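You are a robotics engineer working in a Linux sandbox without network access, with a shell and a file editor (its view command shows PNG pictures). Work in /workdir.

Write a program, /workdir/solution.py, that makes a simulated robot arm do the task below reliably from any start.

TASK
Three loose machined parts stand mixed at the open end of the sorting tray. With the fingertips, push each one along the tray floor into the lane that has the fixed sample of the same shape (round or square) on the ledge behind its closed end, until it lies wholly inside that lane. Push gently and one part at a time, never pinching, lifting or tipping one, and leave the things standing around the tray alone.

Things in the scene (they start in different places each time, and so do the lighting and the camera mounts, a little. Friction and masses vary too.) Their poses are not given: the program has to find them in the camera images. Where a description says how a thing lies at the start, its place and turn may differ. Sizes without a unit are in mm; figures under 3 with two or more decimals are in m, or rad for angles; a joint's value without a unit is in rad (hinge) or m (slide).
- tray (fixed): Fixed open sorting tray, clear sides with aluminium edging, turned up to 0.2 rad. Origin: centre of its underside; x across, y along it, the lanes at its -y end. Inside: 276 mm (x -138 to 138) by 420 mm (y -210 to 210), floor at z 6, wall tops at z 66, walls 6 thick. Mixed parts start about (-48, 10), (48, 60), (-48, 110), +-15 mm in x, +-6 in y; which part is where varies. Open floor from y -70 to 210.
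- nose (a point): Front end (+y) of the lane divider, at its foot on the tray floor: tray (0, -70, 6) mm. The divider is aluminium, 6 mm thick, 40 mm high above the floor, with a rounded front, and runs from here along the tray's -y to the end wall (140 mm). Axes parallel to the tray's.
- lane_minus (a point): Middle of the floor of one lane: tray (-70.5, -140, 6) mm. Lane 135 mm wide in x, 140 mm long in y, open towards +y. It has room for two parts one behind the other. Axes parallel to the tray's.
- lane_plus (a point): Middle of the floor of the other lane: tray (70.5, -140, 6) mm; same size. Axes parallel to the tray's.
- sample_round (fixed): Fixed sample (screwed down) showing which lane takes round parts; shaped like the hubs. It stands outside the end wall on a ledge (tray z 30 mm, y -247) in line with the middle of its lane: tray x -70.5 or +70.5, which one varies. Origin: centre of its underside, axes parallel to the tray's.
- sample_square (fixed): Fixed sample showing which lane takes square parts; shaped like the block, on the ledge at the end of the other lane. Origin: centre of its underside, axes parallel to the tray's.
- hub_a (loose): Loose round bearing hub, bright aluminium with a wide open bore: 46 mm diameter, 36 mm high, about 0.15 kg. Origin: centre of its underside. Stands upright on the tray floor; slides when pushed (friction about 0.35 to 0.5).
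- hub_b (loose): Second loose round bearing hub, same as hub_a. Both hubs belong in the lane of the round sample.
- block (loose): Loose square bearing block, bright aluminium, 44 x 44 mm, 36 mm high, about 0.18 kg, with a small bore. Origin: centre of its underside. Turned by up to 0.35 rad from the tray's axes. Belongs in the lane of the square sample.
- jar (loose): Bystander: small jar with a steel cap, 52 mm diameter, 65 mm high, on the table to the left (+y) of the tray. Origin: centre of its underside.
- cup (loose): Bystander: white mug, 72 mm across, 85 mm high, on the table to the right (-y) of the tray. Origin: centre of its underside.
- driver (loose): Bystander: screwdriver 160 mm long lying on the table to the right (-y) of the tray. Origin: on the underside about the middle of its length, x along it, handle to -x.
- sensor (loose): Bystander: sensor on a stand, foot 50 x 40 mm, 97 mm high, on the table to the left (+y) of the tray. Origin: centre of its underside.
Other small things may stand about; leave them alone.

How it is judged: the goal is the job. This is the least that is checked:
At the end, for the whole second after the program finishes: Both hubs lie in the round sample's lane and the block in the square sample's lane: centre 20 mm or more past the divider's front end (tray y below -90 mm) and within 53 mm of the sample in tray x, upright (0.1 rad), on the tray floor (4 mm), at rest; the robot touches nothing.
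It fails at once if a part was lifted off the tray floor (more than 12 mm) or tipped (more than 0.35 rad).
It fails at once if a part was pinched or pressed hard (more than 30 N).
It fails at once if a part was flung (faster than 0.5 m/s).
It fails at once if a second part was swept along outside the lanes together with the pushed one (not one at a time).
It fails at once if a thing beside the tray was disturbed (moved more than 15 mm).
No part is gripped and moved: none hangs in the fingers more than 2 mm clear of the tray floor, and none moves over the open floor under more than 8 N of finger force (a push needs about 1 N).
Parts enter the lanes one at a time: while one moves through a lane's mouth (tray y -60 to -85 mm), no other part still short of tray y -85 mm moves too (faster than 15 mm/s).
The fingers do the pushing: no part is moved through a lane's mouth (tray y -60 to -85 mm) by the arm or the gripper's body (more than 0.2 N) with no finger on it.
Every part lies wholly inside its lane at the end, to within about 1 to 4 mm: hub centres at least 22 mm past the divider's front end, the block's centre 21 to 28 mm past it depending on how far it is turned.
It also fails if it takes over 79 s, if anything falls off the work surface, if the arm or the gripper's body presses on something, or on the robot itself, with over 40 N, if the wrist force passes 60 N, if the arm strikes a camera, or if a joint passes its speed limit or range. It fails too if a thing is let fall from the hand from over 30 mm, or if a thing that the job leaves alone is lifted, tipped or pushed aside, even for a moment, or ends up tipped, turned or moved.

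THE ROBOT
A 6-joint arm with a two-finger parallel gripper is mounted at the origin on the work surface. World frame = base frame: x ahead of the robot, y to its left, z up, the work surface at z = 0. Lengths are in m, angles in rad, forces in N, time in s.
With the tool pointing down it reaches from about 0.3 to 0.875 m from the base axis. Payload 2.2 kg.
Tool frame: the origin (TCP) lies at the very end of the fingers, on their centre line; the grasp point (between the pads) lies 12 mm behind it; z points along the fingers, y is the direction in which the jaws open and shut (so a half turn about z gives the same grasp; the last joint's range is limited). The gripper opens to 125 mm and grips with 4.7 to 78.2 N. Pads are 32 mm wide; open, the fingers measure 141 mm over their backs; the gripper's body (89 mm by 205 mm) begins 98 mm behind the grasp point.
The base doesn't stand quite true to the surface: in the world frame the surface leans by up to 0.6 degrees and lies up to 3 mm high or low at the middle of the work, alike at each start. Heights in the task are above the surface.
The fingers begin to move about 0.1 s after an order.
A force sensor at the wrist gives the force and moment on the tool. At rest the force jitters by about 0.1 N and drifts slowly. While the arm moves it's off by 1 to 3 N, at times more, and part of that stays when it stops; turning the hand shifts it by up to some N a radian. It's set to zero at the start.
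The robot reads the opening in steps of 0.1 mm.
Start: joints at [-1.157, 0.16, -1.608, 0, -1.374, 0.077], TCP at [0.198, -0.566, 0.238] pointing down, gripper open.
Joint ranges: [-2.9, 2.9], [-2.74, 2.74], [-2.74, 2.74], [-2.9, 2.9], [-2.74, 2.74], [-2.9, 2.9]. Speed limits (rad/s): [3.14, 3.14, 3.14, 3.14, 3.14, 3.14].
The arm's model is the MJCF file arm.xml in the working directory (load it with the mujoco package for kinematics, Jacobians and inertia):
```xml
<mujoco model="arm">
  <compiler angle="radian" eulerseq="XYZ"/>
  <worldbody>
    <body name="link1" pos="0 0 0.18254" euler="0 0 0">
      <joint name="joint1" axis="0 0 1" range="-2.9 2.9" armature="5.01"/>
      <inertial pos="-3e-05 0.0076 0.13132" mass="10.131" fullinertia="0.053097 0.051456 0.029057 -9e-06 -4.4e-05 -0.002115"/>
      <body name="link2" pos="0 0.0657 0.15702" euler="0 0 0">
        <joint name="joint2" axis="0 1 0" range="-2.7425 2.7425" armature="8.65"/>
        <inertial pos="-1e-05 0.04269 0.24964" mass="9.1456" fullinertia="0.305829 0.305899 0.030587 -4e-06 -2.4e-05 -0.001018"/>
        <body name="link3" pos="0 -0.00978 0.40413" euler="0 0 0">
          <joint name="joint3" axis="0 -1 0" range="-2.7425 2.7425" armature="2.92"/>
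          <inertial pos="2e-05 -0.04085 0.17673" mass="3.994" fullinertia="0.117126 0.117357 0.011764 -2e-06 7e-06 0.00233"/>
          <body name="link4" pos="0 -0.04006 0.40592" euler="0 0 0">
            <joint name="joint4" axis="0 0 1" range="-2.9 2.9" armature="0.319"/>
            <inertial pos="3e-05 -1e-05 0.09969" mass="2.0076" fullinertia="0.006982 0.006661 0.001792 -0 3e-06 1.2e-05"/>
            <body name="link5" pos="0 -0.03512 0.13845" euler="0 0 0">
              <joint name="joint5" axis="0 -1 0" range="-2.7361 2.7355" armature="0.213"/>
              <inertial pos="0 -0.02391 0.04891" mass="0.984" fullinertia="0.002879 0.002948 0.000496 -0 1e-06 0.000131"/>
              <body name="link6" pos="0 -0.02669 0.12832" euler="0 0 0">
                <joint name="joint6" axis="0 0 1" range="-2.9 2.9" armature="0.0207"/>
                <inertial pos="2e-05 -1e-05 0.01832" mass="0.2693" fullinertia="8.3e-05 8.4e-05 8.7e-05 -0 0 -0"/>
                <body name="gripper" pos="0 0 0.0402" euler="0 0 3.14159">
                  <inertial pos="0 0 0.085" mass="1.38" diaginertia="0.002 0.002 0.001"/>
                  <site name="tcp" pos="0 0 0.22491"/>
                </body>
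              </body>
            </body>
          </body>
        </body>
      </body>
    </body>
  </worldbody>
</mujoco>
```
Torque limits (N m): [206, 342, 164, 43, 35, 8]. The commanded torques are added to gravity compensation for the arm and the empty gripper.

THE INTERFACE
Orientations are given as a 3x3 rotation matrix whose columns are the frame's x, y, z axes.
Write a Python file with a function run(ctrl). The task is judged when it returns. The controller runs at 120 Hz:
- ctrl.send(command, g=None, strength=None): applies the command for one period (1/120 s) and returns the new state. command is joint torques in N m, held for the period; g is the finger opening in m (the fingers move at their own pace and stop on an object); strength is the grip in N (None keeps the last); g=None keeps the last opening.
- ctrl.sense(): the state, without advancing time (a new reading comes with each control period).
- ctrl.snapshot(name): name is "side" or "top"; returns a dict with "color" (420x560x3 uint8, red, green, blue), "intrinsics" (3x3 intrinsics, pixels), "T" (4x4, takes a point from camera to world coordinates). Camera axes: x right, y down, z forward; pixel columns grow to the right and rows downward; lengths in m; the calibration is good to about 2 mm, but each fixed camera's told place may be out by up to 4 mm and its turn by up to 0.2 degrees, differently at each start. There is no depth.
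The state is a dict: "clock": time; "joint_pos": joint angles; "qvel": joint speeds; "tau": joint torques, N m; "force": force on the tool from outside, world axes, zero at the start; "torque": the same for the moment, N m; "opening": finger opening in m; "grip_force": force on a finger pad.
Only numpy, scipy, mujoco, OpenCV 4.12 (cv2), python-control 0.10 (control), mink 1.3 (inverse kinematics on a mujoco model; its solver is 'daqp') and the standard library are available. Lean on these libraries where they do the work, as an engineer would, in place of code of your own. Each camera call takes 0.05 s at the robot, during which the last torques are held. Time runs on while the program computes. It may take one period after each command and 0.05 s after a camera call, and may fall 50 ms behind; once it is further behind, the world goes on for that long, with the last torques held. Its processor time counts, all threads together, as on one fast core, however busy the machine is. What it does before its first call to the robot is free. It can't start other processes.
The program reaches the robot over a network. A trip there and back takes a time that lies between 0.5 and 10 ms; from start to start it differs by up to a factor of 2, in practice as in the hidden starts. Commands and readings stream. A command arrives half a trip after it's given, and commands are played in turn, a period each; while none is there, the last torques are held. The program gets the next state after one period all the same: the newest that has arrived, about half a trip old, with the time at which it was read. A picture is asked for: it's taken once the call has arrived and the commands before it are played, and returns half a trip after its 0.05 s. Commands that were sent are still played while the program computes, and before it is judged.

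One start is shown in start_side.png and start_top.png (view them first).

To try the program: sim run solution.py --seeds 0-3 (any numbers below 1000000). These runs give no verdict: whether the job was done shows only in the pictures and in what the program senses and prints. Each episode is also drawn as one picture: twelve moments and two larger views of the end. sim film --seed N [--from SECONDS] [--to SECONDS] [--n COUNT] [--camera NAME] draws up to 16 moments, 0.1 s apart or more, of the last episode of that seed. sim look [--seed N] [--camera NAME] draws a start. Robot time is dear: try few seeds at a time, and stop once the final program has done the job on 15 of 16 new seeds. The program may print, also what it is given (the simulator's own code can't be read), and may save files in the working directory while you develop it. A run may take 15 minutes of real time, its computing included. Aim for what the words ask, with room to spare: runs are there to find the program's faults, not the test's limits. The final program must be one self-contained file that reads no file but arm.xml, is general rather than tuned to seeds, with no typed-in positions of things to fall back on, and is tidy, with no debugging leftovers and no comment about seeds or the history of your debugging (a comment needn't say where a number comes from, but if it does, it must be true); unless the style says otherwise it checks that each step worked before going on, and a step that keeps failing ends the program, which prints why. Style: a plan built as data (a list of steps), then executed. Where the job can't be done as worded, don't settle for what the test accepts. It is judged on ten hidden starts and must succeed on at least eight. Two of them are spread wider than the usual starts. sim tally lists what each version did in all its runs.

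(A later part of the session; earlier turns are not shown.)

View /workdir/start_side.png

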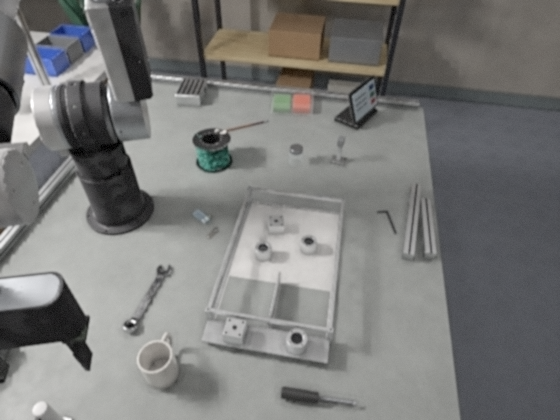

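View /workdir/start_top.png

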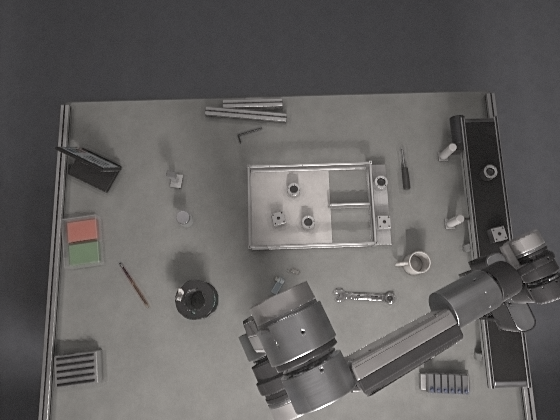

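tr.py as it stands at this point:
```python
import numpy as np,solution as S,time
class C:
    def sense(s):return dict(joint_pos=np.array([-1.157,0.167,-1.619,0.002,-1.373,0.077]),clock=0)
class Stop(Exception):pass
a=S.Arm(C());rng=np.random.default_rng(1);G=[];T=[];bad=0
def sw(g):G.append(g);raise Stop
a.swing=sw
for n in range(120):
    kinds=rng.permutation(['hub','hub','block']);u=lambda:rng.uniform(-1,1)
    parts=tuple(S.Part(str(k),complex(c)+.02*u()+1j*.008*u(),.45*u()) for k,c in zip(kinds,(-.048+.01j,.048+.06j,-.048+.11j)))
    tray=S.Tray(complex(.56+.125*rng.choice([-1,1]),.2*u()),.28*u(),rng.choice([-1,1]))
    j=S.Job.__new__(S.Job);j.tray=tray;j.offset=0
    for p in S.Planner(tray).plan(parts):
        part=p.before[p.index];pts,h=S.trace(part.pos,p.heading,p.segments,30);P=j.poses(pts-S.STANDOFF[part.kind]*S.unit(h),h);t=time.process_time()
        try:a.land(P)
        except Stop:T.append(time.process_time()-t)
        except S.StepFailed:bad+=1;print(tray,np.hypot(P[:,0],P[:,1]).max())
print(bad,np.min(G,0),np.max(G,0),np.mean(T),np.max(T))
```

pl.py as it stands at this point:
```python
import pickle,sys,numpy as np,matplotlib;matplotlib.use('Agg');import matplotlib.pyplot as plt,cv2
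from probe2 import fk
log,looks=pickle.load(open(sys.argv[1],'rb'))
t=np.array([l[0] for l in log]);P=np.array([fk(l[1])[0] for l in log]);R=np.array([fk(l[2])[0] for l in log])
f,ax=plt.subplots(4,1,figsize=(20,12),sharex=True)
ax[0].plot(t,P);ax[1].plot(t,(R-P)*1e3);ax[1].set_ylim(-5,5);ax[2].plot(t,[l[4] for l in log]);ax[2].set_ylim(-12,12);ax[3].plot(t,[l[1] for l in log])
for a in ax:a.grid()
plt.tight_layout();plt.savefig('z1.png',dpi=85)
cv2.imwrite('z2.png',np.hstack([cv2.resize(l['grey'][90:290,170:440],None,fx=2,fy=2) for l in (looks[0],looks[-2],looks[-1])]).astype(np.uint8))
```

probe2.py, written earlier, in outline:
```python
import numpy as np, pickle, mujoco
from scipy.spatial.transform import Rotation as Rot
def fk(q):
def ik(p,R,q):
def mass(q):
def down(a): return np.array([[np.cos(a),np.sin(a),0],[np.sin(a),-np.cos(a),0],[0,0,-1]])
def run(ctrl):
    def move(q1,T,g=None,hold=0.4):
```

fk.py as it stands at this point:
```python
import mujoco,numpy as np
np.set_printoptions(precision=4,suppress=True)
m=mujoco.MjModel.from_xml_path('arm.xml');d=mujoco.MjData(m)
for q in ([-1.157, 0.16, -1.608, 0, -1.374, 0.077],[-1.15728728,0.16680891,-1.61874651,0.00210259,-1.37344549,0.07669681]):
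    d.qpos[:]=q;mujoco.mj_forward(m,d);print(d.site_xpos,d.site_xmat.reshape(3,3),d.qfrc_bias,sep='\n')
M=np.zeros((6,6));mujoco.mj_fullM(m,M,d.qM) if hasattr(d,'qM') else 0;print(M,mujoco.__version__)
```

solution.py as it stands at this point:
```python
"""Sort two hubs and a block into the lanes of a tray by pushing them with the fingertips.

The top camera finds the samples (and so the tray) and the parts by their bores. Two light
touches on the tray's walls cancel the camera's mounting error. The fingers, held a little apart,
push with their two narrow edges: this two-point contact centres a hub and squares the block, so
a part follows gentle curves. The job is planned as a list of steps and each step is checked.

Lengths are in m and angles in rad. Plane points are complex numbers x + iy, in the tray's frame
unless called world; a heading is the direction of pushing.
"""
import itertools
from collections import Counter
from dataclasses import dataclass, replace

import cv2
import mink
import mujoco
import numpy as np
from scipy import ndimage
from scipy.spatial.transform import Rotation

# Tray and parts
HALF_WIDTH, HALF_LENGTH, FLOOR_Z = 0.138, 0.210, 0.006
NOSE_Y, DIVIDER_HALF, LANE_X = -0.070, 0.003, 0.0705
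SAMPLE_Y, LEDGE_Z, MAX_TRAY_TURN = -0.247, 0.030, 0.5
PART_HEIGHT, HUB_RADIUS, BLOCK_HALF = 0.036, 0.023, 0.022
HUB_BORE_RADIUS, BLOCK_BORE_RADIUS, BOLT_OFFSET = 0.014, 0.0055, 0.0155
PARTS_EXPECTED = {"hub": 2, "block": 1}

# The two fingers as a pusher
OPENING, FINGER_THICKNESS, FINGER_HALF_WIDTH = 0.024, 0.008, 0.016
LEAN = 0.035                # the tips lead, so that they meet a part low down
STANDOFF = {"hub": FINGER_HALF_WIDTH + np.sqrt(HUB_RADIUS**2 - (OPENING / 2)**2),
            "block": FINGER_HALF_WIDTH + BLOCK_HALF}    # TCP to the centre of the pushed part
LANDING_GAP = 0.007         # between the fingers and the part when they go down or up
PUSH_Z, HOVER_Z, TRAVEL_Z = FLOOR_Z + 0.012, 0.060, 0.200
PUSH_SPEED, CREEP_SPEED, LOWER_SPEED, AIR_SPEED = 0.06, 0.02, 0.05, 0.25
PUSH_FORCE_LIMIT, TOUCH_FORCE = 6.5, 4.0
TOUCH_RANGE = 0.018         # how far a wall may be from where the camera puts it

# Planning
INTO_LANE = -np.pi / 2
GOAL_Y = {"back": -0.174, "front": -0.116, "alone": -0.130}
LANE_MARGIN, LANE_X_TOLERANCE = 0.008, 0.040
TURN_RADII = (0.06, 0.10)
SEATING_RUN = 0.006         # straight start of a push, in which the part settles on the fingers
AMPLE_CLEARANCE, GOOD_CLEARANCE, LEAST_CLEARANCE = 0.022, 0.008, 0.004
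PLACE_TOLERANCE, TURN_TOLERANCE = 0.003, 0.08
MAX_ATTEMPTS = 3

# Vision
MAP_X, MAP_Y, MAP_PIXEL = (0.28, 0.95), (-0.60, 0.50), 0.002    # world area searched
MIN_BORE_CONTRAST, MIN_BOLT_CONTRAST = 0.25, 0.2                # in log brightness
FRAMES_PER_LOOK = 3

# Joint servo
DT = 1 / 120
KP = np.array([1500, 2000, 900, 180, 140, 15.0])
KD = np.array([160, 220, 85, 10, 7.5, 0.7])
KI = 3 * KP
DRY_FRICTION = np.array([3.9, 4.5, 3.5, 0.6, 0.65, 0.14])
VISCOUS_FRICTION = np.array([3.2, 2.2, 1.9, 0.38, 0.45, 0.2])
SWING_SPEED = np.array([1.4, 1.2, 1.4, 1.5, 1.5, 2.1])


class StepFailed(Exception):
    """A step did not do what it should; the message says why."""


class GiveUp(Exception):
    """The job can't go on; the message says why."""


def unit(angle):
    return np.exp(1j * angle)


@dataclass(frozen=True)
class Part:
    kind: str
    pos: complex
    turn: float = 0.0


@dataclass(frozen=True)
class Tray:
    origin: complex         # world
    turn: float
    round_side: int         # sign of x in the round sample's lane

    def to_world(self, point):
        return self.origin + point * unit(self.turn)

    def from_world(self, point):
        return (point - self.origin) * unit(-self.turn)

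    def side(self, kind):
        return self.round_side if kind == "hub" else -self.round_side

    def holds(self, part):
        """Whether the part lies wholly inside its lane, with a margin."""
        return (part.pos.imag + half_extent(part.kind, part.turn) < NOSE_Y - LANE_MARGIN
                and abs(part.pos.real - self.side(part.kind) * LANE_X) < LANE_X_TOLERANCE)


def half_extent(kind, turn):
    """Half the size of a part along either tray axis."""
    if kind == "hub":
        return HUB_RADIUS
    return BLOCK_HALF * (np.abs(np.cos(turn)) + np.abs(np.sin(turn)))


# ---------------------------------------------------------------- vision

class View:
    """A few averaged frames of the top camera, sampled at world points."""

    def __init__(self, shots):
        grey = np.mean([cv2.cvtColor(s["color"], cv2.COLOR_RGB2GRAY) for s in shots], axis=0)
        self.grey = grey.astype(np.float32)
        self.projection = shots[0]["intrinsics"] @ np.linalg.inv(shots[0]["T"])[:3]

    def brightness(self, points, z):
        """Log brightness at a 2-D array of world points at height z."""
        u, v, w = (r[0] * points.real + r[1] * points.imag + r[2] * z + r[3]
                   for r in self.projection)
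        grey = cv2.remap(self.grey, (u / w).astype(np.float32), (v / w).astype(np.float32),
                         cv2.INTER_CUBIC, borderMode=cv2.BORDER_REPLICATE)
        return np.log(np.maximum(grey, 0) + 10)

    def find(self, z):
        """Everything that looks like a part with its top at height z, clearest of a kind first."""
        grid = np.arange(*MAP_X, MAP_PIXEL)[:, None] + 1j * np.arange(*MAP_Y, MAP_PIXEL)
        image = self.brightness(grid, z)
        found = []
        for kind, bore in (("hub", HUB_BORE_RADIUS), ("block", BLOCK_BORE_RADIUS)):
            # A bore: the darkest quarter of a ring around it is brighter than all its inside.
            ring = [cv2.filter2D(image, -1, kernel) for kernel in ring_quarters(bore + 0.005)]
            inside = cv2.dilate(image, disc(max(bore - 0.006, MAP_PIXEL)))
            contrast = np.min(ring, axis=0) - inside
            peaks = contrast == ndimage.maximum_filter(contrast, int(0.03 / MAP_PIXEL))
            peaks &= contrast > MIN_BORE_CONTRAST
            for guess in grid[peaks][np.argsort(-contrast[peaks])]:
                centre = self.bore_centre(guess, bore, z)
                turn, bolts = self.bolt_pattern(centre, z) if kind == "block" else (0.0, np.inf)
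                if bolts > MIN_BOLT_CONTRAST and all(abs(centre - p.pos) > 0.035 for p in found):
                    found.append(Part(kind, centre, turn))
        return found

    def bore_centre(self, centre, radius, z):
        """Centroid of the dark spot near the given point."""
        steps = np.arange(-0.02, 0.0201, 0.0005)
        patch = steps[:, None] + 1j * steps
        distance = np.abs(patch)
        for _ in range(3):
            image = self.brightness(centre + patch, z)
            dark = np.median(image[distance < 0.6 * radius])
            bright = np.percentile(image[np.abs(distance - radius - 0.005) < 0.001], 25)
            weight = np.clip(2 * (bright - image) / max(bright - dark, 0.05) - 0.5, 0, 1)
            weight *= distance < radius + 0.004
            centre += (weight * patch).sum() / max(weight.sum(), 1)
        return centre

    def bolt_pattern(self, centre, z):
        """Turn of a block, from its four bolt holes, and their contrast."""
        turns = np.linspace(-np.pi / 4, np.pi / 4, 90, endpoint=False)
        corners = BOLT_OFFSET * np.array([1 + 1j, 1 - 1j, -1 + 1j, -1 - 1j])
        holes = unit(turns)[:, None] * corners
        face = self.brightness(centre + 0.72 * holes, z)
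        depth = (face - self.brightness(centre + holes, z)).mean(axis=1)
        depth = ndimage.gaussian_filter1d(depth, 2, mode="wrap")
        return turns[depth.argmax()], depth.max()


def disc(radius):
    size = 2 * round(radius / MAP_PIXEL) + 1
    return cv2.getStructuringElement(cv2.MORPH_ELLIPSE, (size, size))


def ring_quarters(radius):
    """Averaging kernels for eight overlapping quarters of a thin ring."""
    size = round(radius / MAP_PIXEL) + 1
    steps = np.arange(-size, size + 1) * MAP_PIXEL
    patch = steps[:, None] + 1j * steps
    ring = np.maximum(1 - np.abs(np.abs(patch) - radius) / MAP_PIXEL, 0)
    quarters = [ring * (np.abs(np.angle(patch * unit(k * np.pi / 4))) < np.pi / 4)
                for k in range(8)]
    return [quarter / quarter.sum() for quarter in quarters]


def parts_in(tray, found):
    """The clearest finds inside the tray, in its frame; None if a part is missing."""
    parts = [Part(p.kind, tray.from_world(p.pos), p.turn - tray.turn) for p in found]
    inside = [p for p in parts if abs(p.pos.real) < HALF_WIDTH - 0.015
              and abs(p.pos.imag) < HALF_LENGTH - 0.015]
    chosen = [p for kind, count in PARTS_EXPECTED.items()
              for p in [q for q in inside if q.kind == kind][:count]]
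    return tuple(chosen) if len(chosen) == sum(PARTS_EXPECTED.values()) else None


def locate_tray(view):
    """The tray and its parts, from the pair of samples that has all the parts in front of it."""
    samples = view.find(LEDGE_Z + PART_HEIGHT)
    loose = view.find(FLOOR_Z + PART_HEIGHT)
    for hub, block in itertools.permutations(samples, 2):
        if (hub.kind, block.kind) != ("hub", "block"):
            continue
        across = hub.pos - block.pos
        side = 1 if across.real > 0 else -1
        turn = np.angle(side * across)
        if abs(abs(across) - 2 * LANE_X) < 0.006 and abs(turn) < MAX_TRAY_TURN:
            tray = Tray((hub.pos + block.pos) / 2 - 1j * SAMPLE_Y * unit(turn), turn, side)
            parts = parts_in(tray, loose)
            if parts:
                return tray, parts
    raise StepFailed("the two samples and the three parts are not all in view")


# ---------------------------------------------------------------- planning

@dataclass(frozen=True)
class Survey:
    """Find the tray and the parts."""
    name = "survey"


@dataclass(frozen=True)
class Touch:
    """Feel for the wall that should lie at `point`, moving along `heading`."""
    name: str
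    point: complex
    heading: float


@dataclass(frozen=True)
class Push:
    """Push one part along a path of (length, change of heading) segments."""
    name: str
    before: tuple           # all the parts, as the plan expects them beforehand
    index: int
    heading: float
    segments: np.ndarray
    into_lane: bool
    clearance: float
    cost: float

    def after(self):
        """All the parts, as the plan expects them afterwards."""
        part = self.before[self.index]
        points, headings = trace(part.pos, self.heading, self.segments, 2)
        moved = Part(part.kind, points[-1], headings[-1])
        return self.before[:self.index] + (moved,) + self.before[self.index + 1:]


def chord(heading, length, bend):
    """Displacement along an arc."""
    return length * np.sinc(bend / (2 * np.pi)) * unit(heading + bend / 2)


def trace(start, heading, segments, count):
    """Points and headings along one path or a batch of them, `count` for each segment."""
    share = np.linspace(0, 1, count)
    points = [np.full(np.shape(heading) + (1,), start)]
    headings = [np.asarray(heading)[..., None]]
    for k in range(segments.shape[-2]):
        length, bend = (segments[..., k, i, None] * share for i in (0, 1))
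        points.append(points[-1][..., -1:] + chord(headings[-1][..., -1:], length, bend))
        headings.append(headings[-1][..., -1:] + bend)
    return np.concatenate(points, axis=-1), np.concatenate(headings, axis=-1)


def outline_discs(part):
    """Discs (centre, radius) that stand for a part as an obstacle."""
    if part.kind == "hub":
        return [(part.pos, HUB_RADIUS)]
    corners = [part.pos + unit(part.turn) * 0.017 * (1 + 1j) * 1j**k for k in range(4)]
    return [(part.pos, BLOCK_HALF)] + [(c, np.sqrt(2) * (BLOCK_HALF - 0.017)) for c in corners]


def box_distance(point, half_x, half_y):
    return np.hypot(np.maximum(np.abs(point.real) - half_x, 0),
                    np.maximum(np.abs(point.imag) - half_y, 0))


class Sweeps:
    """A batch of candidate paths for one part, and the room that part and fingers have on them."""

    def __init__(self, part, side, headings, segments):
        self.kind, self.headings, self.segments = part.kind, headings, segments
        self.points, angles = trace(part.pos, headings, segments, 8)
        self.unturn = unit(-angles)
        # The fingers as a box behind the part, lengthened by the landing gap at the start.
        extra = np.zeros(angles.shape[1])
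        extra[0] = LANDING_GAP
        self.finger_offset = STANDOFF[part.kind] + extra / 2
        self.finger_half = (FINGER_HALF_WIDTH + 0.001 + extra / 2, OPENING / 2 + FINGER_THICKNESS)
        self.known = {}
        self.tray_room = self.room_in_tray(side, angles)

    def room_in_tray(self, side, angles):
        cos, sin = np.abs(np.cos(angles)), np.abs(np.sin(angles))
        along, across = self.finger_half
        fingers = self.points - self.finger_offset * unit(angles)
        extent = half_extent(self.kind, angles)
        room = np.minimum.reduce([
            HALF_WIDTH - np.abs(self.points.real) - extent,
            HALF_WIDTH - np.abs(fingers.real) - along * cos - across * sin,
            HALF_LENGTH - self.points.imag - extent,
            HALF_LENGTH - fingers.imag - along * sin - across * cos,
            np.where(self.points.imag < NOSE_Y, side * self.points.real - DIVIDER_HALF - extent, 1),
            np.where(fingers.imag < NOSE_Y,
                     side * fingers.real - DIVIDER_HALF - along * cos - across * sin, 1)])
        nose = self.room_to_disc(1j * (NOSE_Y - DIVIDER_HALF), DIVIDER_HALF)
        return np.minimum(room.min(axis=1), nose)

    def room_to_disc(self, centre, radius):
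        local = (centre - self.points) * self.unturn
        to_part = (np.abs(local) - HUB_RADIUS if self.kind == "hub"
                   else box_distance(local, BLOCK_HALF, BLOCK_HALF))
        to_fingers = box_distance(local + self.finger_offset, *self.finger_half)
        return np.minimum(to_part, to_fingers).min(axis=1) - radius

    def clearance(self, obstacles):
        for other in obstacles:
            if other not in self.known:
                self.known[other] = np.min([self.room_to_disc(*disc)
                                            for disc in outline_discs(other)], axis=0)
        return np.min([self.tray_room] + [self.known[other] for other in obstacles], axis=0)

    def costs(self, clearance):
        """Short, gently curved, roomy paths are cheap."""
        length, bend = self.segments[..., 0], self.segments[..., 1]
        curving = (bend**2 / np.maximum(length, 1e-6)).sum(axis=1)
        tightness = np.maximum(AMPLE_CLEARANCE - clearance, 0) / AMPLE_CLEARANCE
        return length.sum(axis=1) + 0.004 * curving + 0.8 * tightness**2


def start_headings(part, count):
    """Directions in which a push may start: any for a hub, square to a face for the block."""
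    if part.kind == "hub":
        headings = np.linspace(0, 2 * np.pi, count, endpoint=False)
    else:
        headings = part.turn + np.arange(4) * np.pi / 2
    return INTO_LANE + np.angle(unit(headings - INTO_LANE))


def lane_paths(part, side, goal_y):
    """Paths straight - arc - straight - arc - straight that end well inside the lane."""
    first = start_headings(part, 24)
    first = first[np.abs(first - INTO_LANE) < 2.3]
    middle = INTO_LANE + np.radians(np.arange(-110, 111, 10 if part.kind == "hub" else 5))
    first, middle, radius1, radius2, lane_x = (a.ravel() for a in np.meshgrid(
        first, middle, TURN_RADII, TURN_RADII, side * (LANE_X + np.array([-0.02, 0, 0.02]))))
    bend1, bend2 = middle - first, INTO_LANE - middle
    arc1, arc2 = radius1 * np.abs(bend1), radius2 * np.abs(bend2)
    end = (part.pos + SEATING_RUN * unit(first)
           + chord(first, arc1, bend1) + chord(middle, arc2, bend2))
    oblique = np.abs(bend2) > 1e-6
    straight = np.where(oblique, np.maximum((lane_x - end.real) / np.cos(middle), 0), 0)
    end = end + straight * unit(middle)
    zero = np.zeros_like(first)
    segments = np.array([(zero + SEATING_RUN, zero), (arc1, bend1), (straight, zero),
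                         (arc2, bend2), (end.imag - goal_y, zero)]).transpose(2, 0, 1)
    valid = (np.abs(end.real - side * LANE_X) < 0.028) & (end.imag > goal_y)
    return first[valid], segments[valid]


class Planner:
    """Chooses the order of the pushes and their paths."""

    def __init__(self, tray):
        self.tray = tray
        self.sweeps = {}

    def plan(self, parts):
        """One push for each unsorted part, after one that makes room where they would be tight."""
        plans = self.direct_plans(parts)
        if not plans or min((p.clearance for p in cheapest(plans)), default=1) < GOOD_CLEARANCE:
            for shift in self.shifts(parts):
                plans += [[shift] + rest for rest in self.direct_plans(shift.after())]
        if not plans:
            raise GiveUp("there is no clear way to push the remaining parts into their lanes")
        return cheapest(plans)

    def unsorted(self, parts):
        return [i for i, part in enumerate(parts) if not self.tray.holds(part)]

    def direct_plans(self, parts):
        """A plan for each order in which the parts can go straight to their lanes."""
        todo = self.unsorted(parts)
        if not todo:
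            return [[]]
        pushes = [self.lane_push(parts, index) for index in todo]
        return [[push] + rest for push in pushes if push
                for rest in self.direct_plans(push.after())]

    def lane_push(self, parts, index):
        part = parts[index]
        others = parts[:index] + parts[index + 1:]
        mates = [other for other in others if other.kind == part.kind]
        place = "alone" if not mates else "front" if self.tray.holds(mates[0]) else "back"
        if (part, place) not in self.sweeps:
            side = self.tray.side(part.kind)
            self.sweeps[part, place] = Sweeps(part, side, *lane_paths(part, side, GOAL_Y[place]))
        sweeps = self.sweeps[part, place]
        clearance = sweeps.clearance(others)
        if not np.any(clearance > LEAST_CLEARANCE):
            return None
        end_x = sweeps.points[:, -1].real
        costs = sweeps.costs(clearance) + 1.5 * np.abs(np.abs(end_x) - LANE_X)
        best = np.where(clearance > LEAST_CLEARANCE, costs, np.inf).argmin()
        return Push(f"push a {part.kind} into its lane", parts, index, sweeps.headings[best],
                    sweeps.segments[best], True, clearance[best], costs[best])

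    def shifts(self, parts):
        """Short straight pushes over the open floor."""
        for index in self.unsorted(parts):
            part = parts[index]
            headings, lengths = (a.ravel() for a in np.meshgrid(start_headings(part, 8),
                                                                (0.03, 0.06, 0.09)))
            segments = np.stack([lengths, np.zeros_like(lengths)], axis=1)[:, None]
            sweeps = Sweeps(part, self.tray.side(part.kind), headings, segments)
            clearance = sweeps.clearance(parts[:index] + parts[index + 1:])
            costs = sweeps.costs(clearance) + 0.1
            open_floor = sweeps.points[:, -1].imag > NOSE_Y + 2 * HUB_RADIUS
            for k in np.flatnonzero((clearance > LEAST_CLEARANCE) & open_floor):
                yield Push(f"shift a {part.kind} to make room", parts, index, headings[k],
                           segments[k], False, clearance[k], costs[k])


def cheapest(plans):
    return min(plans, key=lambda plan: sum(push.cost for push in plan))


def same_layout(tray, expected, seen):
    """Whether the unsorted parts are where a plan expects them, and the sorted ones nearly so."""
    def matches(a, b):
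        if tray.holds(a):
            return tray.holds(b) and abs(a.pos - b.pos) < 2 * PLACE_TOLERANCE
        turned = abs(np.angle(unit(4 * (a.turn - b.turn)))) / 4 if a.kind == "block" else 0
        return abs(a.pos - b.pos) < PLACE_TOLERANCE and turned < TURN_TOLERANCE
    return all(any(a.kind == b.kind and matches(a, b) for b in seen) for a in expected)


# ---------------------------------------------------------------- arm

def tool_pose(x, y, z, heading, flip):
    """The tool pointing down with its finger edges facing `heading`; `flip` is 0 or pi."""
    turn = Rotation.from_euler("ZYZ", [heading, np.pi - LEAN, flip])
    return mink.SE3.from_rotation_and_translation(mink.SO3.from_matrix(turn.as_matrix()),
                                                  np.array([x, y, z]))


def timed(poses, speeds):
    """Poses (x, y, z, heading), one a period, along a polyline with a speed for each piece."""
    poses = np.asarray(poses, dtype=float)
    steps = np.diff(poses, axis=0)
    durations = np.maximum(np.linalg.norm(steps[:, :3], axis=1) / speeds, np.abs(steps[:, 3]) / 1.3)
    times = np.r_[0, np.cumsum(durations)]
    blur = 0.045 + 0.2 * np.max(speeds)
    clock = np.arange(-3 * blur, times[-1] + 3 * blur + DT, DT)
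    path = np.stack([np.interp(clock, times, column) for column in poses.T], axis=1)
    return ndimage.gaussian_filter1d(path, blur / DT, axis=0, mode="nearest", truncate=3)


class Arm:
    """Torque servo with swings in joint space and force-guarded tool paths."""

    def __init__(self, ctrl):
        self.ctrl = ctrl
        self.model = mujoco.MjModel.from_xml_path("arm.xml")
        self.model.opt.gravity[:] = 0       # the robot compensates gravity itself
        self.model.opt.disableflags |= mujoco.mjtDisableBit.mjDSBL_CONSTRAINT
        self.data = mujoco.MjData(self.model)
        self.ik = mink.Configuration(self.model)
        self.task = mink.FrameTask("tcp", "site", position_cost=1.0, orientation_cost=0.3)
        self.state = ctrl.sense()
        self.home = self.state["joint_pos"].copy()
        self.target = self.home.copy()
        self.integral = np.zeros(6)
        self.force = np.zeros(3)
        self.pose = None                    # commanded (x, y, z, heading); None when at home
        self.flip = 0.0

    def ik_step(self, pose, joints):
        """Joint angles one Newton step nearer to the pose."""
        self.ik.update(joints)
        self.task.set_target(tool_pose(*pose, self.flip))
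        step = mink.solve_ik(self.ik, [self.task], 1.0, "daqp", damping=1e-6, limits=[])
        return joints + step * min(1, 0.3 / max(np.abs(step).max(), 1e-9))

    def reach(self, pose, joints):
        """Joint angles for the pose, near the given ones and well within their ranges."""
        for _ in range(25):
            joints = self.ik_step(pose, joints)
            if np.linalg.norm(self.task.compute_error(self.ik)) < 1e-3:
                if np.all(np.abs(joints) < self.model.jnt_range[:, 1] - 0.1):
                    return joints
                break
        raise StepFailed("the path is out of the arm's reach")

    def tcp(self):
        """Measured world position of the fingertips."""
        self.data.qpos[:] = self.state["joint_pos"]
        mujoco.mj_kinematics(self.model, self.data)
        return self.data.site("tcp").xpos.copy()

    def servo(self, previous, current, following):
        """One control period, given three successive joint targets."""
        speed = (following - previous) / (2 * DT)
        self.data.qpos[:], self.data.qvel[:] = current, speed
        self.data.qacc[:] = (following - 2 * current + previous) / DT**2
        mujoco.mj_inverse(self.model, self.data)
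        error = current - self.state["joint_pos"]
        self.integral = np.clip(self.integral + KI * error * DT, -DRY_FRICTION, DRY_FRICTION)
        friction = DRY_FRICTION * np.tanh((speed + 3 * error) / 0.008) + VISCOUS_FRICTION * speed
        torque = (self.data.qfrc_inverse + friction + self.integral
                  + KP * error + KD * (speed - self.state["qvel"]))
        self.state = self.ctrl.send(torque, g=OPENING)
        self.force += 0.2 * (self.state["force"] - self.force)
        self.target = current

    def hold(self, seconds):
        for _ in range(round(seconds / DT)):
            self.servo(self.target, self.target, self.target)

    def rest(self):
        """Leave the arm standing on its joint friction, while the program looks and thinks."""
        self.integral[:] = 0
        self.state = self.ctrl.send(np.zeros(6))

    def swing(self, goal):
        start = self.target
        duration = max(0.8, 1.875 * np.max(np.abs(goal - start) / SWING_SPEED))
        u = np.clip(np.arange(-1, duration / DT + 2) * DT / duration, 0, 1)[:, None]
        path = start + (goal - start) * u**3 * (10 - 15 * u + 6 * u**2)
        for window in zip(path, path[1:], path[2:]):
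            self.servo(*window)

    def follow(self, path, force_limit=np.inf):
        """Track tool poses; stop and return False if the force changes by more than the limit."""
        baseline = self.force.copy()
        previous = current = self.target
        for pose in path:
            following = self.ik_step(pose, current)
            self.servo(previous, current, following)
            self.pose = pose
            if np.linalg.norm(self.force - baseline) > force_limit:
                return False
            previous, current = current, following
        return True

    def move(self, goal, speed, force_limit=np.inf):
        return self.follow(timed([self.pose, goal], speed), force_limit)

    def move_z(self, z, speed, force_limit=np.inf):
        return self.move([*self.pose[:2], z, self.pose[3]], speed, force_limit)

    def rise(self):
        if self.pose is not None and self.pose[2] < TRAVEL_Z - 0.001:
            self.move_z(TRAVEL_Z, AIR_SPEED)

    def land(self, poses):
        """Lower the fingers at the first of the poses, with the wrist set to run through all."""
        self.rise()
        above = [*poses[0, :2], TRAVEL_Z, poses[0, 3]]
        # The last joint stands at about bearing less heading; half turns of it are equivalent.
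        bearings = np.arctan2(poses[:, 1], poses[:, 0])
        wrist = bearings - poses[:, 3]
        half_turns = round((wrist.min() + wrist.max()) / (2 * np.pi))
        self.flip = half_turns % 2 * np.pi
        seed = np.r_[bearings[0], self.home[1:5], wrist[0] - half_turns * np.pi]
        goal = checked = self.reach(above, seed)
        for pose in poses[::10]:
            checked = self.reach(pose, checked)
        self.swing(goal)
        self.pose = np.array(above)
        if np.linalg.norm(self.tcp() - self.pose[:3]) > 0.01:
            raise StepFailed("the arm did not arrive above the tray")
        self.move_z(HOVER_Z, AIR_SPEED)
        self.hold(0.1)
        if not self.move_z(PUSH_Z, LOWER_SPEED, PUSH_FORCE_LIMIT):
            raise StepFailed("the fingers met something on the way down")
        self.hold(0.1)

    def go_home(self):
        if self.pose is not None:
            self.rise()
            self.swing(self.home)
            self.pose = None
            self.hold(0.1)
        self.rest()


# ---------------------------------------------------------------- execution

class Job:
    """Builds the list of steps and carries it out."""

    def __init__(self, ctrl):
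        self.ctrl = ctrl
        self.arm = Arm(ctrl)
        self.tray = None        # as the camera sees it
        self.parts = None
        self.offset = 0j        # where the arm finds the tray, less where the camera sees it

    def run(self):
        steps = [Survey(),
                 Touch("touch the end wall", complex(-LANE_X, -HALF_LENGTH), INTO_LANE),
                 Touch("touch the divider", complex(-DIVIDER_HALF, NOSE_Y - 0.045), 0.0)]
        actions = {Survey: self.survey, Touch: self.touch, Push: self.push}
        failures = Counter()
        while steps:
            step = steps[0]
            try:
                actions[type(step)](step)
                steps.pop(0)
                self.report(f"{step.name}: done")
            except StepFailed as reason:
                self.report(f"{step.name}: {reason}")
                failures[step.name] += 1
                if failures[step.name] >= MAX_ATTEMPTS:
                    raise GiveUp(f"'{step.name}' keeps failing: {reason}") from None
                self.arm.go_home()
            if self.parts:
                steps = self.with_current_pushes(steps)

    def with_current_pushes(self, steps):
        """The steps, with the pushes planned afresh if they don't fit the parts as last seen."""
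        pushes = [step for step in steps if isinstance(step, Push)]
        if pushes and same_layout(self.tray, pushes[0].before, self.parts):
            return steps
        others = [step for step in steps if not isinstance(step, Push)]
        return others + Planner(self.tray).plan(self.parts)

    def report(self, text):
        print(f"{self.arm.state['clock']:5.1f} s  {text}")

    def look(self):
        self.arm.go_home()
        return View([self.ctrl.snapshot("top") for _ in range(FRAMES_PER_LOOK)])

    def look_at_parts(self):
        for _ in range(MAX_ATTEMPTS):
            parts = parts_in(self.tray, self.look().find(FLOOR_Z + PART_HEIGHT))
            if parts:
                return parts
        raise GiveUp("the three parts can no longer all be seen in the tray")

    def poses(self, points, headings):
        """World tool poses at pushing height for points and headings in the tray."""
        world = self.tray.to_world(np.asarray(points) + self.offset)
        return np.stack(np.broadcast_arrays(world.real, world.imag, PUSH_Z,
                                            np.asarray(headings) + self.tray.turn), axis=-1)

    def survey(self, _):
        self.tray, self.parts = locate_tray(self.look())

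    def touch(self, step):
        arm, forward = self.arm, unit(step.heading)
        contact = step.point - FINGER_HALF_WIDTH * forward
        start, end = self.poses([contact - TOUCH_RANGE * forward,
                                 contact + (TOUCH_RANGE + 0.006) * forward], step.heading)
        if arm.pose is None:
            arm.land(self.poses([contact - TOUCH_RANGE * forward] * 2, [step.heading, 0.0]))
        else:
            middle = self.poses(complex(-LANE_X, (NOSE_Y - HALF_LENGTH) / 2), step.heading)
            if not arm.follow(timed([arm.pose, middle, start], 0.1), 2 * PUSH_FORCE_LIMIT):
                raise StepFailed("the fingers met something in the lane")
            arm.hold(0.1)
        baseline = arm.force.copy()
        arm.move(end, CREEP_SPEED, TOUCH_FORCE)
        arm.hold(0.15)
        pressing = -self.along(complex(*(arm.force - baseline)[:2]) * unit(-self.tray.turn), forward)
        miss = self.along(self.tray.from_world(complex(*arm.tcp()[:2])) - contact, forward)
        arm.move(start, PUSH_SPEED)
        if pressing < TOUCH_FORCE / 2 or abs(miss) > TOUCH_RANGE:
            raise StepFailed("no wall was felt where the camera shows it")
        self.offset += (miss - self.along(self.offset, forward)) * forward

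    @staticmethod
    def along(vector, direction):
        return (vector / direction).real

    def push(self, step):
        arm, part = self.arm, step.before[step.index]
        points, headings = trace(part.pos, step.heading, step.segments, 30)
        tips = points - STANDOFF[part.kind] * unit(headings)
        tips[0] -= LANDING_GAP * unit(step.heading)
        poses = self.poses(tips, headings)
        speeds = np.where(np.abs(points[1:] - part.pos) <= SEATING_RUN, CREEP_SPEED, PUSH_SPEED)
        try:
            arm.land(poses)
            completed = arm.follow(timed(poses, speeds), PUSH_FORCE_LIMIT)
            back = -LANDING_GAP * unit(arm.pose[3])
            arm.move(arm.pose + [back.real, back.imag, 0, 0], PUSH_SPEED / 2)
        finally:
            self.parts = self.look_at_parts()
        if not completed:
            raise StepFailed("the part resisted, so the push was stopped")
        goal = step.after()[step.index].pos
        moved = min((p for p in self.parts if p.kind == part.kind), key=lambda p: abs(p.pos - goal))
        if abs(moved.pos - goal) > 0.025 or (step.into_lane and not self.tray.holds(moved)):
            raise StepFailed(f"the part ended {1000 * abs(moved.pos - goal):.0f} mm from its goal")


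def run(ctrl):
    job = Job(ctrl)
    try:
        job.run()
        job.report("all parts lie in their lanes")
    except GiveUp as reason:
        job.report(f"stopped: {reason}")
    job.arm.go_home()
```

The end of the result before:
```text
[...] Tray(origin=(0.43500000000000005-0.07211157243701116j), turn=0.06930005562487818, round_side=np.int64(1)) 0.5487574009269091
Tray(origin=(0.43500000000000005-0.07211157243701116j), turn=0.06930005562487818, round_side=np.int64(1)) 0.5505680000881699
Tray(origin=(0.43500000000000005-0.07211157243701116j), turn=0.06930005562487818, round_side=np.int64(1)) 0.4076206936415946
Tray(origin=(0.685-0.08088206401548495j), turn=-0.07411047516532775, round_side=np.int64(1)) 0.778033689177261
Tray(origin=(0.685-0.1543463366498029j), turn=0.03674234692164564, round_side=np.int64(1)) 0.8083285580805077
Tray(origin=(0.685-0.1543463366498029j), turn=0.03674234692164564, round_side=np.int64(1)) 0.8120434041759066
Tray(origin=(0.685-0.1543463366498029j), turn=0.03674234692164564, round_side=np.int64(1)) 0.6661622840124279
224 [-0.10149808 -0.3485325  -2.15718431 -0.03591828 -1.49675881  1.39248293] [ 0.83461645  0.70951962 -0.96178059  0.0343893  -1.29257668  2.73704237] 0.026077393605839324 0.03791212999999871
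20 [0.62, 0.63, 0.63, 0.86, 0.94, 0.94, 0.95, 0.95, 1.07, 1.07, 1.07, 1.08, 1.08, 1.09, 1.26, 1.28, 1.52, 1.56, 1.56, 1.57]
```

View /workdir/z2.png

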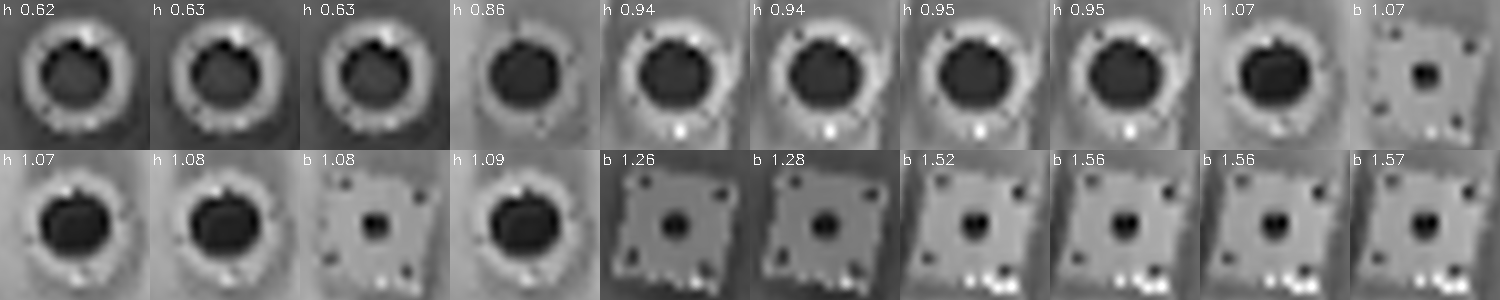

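```bash
cd /workdir; sed -i 's/\[heading, np.pi - LEAN, flip\]/[heading, np.pi - LEAN, np.pi - flip]/' solution.py; python tr.py | tail -8
```

```text
0 [-0.28533554 -0.58920095 -2.31511271 -0.03641994 -1.5153215  -1.74910972] [ 0.8450534   0.73010925 -0.92931321  0.03438908 -1.26242899  2.42358324] 0.015921858445983355 0.026097358999999543
```

```bash
cd /workdir; cat solution.py dbg.txt > dev.py; sim run dev.py --seeds 2-5
```

```text
seed 2: ran (49.82 s, 0.21 s of it while the program computed)
  peaks (forces smoothed over 0.04 s; joint_speed as a share of its limit): {'wrist_N': 8.72, 'joint_speed': 0.67}
  printed:
      0.0 s  survey: done
      5.8 s  touch the end wall: done
      9.6 s  touch the divider: done
       clear 24 off (-5.3-1.3j) [('h*', '(70-174j)', '(0.8+1.5j)'), ('h', '(-47+115j)', '(-0-0j)'), ('b', '(55+59j)', '(-0-0j)')] -0.12
     22.3 s  push a hub into its lane: done
       clear 20 off (-5.3-1.3j) [('h', '(70-174j)', '(0.8+1.5j)'), ('h', '(-47+115j)', '(-0+0j)'), ('b*', '(-70-130j)', '(-0+0.6j)')] -0.01
     35.3 s  push a block into its lane: done
       clear 15 off (-5.3-1.3j) [('h', '(70-174j)', '(0.8+1.4j)'), ('h*', '(50-116j)', '(0.8+1.8j)'), ('b', '(-70-130j)', '0.6j')] -0.01
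     48.3 s  push a hub into its lane: done
     48.3 s  all parts lie in their lanes
seed 3: ran (50.92 s, 0.69 s of it while the program computed)
  peaks (forces smoothed over 0.04 s; joint_speed as a share of its limit): {'wrist_N': 8.84, 'joint_speed': 0.67}
  printed:
      0.0 s  survey: done
      6.0 s  touch the end wall: done
     10.1 s  touch the divider: done
       clear 29 off (-0+3.7j) [('h', '(-33+108j)', '0j'), ('h*', '(70-174j)', '(0.8+1.8j)'), ('b', '(-44+14j)', '(0.1-0j)')] 0.26
     23.9 s  push a hub into its lane: done
       clear 15 off (-0+3.7j) [('h*', '(50-116j)', '(-0.3+2j)'), ('h', '(70-174j)', '(0.8+1.8j)'), ('b', '(-44+14j)', '(-0.1-0j)')] 0.26
     37.6 s  push a hub into its lane: done
       clear 22 off (-0+3.7j) [('h', '(50-116j)', '(-0.3+2j)'), ('h', '(70-174j)', '(0.8+1.8j)'), ('b*', '(-70-130j)', '(1.3+0.7j)')] -0.02
     49.3 s  push a block into its lane: done
     49.3 s  all parts lie in their lanes
seed 4: ran (53.51 s, 0.49 s of it while the program computed)
  peaks (forces smoothed over 0.04 s; joint_speed as a share of its limit): {'wrist_N': 7.57, 'joint_speed': 0.64}
  printed:
      0.0 s  survey: done
      6.2 s  touch the end wall: done
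     10.7 s  touch the divider: done
       clear 26 off (4.5+2.1j) [('h', '(-33+111j)', '(-0-0j)'), ('h*', '(70-174j)', '(-0.5+1j)'), ('b', '(63+56j)', '(-0-0j)')] -0.01
     23.9 s  push a hub into its lane: done
       clear 20 off (4.5+2.1j) [('h', '(-33+111j)', '(-0-0j)'), ('h', '(70-174j)', '(-0.4+1j)'), ('b*', '(-70-130j)', '(-0.8+0.4j)')] -0.01
     37.9 s  push a block into its lane: done
       clear 15 off (4.5+2.1j) [('h*', '(50-116j)', '(-0+0.7j)'), ('h', '(70-174j)', '(-0.5+1j)'), ('b', '(-70-130j)', '(-0.8+0.4j)')] -0.01
     51.9 s  push a hub into its lane: done
     51.9 s  all parts lie in their lanes
seed 5: ran (53.31 s, 0.45 s of it while the program computed)
  peaks (forces smoothed over 0.04 s; joint_speed as a share of its limit): {'wrist_N': 7.61, 'joint_speed': 0.6}
  printed:
      0.0 s  survey: done
      6.4 s  touch the end wall: done
     10.7 s  touch the divider: done
       clear 17 off (1.3-0.4j) [('h', '(48+62j)', '-0j'), ('h', '(-55+114j)', '0j'), ('b*', '(70-130j)', '(-0.2-1.1j)')] 0.00
     23.6 s  push a block into its lane: done
       clear 25 off (1.3-0.4j) [('h*', '(-70-174j)', '(-0.2+1.3j)'), ('h', '(-55+114j)', '(-0-0j)'), ('b', '(70-130j)', '(-0.1-1.1j)')] 0.00
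     37.8 s  push a hub into its lane: done
       clear 18 off (1.3-0.4j) [('h', '(-70-174j)', '(-0.2+1.4j)'), ('h*', '(-44-116j)', '(-0.3+1.3j)'), ('b', '(70-130j)', '(-0.2-1.1j)')] 0.00
     51.7 s  push a hub into its lane: done
     51.7 s  all parts lie in their lanes
seed 2 drawn, picture: /workdir/pics/film_18_2.png
seed 3 drawn, picture: /workdir/pics/film_18_3.png
seed 4 drawn, picture: /workdir/pics/film_18_4.png
seed 5 drawn, picture: /workdir/pics/film_18_5.png
4 run
```

View /workdir/pics/film_18_5.png

```bash
cd /workdir; python pl.py logs/l04.pkl; sim film --seed 5 --from 15 --to 21 --n 12 --camera side; cat > fm.py <<'E'
import pickle,sys,numpy as np
from probe2 import fk
for f in sys.argv[1:]:
    log,_=pickle.load(open(f,'rb'));L=[l for l in log if l[5] is not None and l[5][2]<.059 and l[0]>11.5]
    F=np.array([l[4] for l in L]);E=np.array([fk(l[2])[0]-fk(l[1])[0] for l in L])
    print(f,'maxF %.1f'%np.linalg.norm(F-np.median(F,0),axis=1).max(),'err',np.abs(E).max(0).round(4),'min z',min(fk(l[1])[0][2] for l in L).round(4))
E
python fm.py logs/l0[1-4].pkl
```

View /workdir/z1.png

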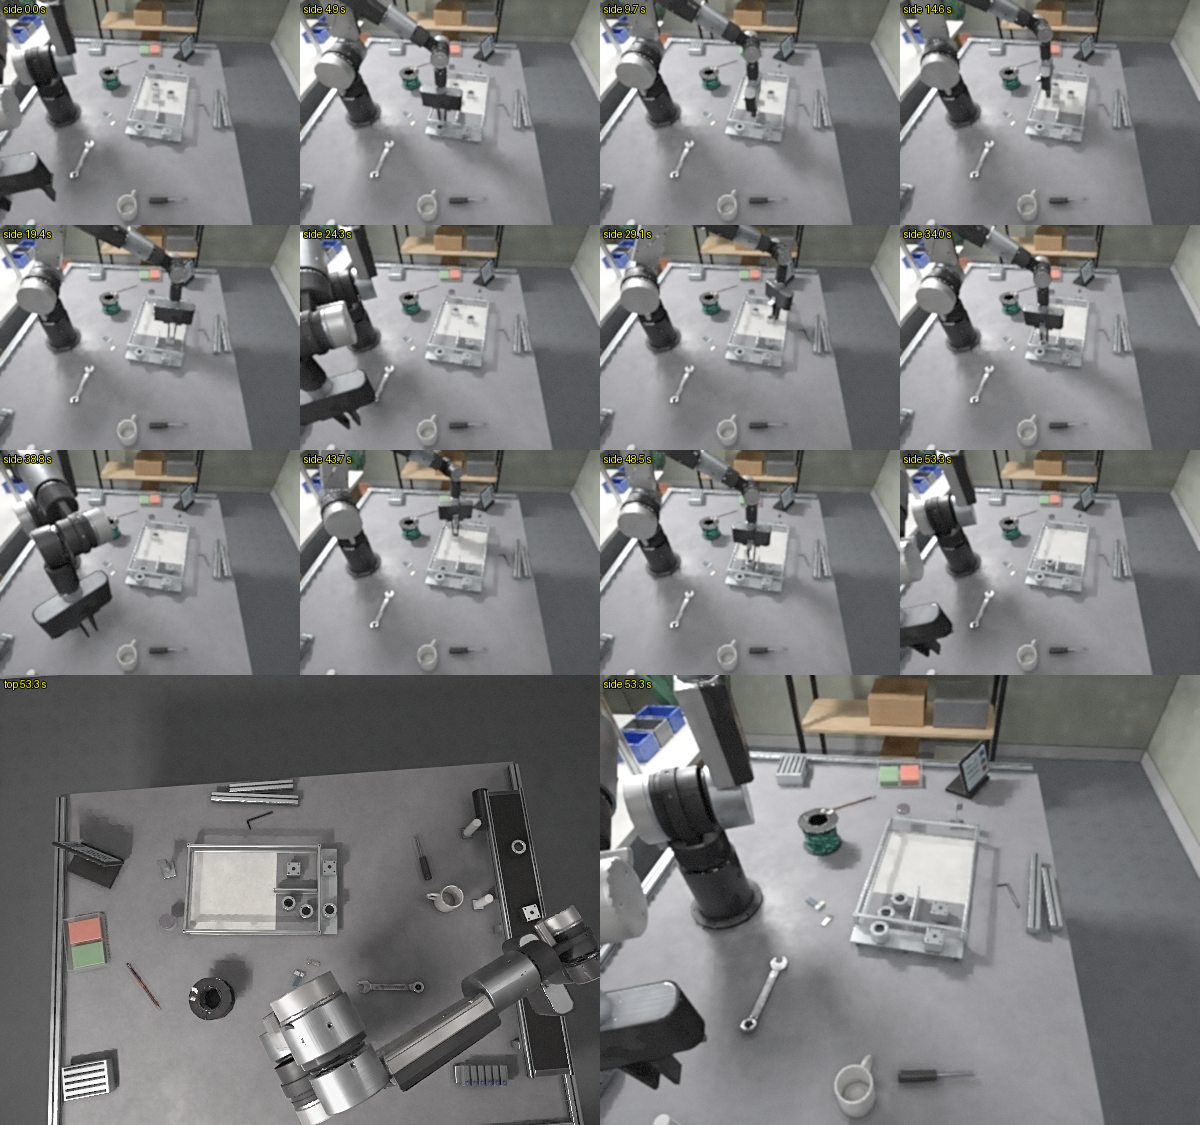

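```text
picture: /workdir/pics/part_0_5.png
logs/l01.pkl maxF 2.9 err [0.0016 0.0012 0.0014] min z 0.0174
logs/l02.pkl maxF 3.4 err [0.0016 0.0014 0.0018] min z 0.0171
logs/l03.pkl maxF 2.7 err [0.0016 0.0012 0.0017] min z 0.0172
logs/l04.pkl maxF 2.3 err [0.0023 0.0013 0.0015] min z 0.0174
```

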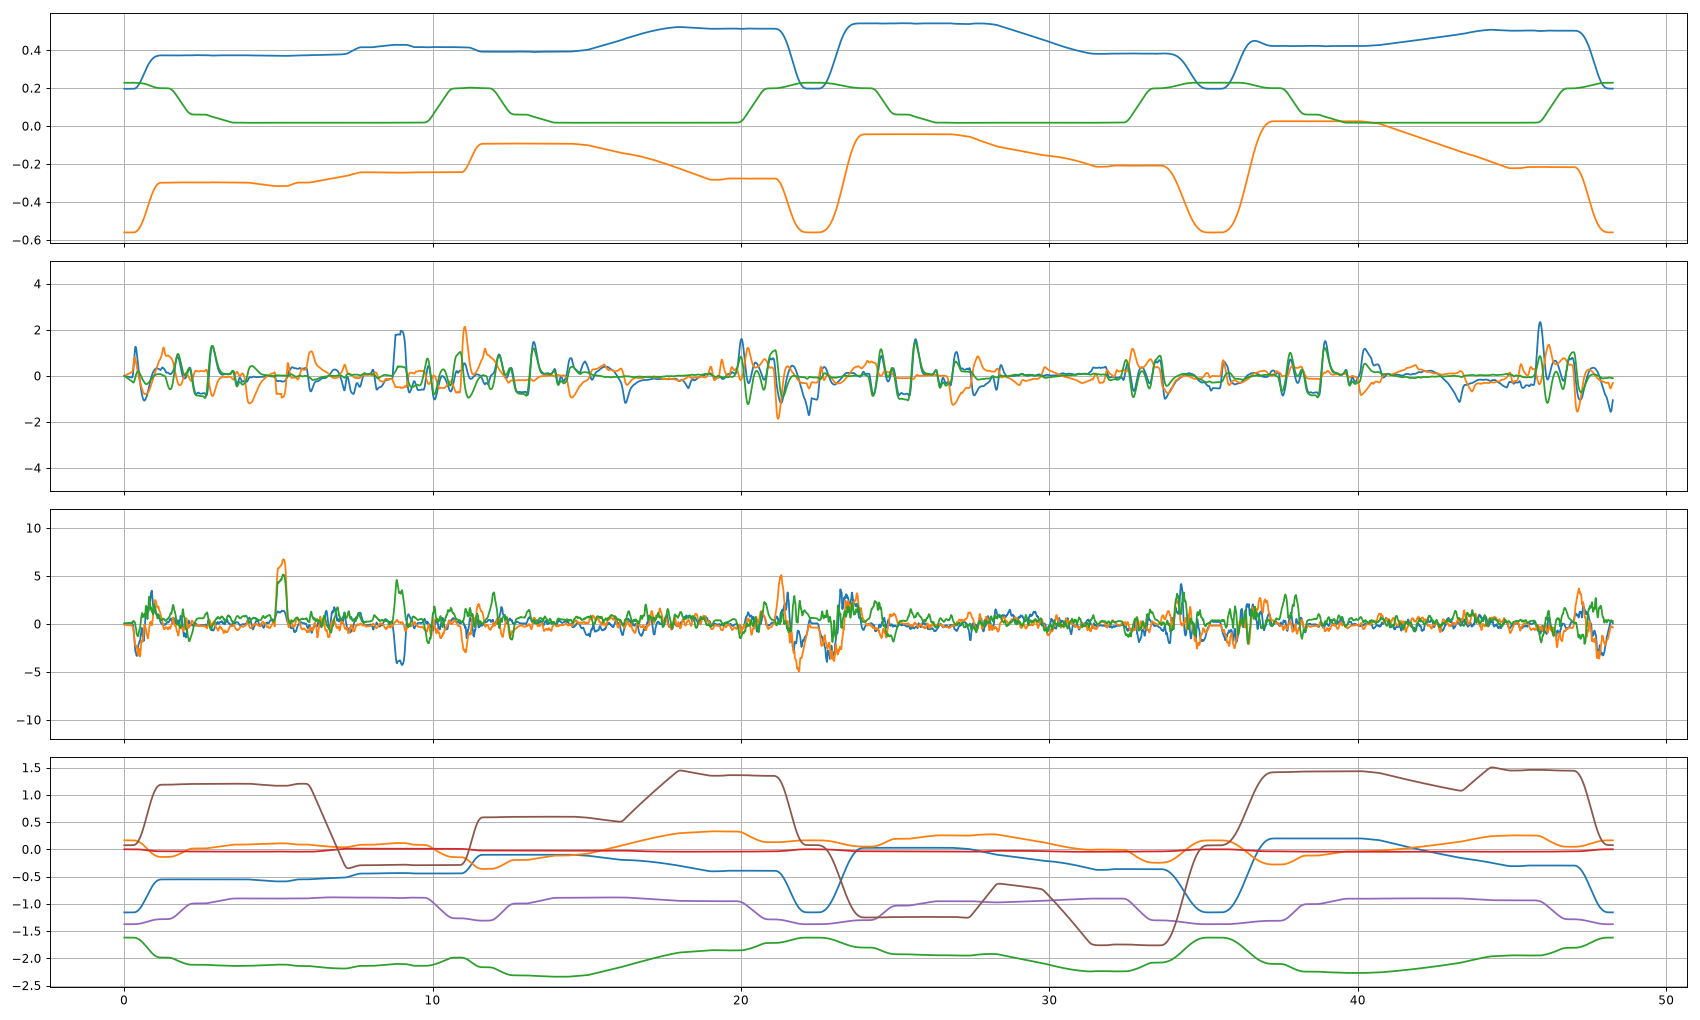

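```bash
cd /workdir; python - <<'E'
s=open('solution.py').read()
def rep(a,b):
    global s
    assert s.count(a)==1,a
    s=s.replace(a,b)
rep("dataclass, replace","dataclass")
rep("LANE_MARGIN, LANE_X_TOLERANCE = 0.008, 0.040","LANE_MARGIN, LANE_X_TOLERANCE = 0.008, 0.048")
rep("= 6.5, 4.0","= 6.5, 4.5")
rep("pressing < TOUCH_FORCE / 2","pressing < 0.4 * TOUCH_FORCE")
rep('''        return [i for i, part in enumerate(parts) if not self.tray.holds(part)]
''','''        """Parts outside their lane, and those that leave no room for one of their kind."""
        waiting = {part.kind for part in parts if not self.tray.holds(part)}
        return [i for i, part in enumerate(parts) if not self.tray.holds(part)
                or (part.kind in waiting and part.pos.imag > GOAL_Y["back"] + LANE_MARGIN)]
''')
rep('''        place = "alone" if not mates else "front" if self.tray.holds(mates[0]) else "back"
''','''        place = "front" if all(map(self.tray.holds, mates)) else "back"
        place = place if mates else "alone"
''')
rep('''    @staticmethod
    def along(vector, direction):
        return (vector / direction).real

''','')
s=s.replace("self.along(","along(")
rep('''@dataclass(frozen=True)
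class Part:''','''def along(vector, direction):
    return (vector / direction).real


@dataclass(frozen=True)
class Part:''')
rep('''            arm.land(self.poses([contact - TOUCH_RANGE * forward] * 2, [step.heading, 0.0]))
        else:
''','''            arm.land(np.array([start, end]))
        else:       # already down in the lane: turn in the middle of it
''')
rep('''    def touch(self, step):
''','''    def touch(self, step):
        """Correct the offset along the heading by where the wall is really met."""
''')
rep('''    def push(self, step):
''','''    def push(self, step):
        """Push, back off, and look whether the part arrived."""
''')
rep('''    return half_extent''' if 0 else '''def start_headings(part, count):''','''def start_headings(part, count):''')
open('solution.py','w').write(s)
E
python - <<'E'
# wrist range for the touch sequence
import numpy as np,sys
sys.path.insert(0,'/workdir')
for b in (-0.9,-0.5,0,0.2):
  for t in (-.3,.3):
    w=b-(-np.pi/2+t);h=round(w/np.pi);print(b,t,round(w-h*np.pi,2),round(w-h*np.pi-np.pi/2,2))
E
```

```text
-0.9 -0.3 0.97 -0.6
-0.9 0.3 0.37 -1.2
-0.5 -0.3 1.37 -0.2
-0.5 0.3 0.77 -0.8
0 -0.3 -1.27 -2.84
0 0.3 1.27 -0.3
0.2 -0.3 -1.07 -2.64
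0.2 0.3 1.47 -0.1
```

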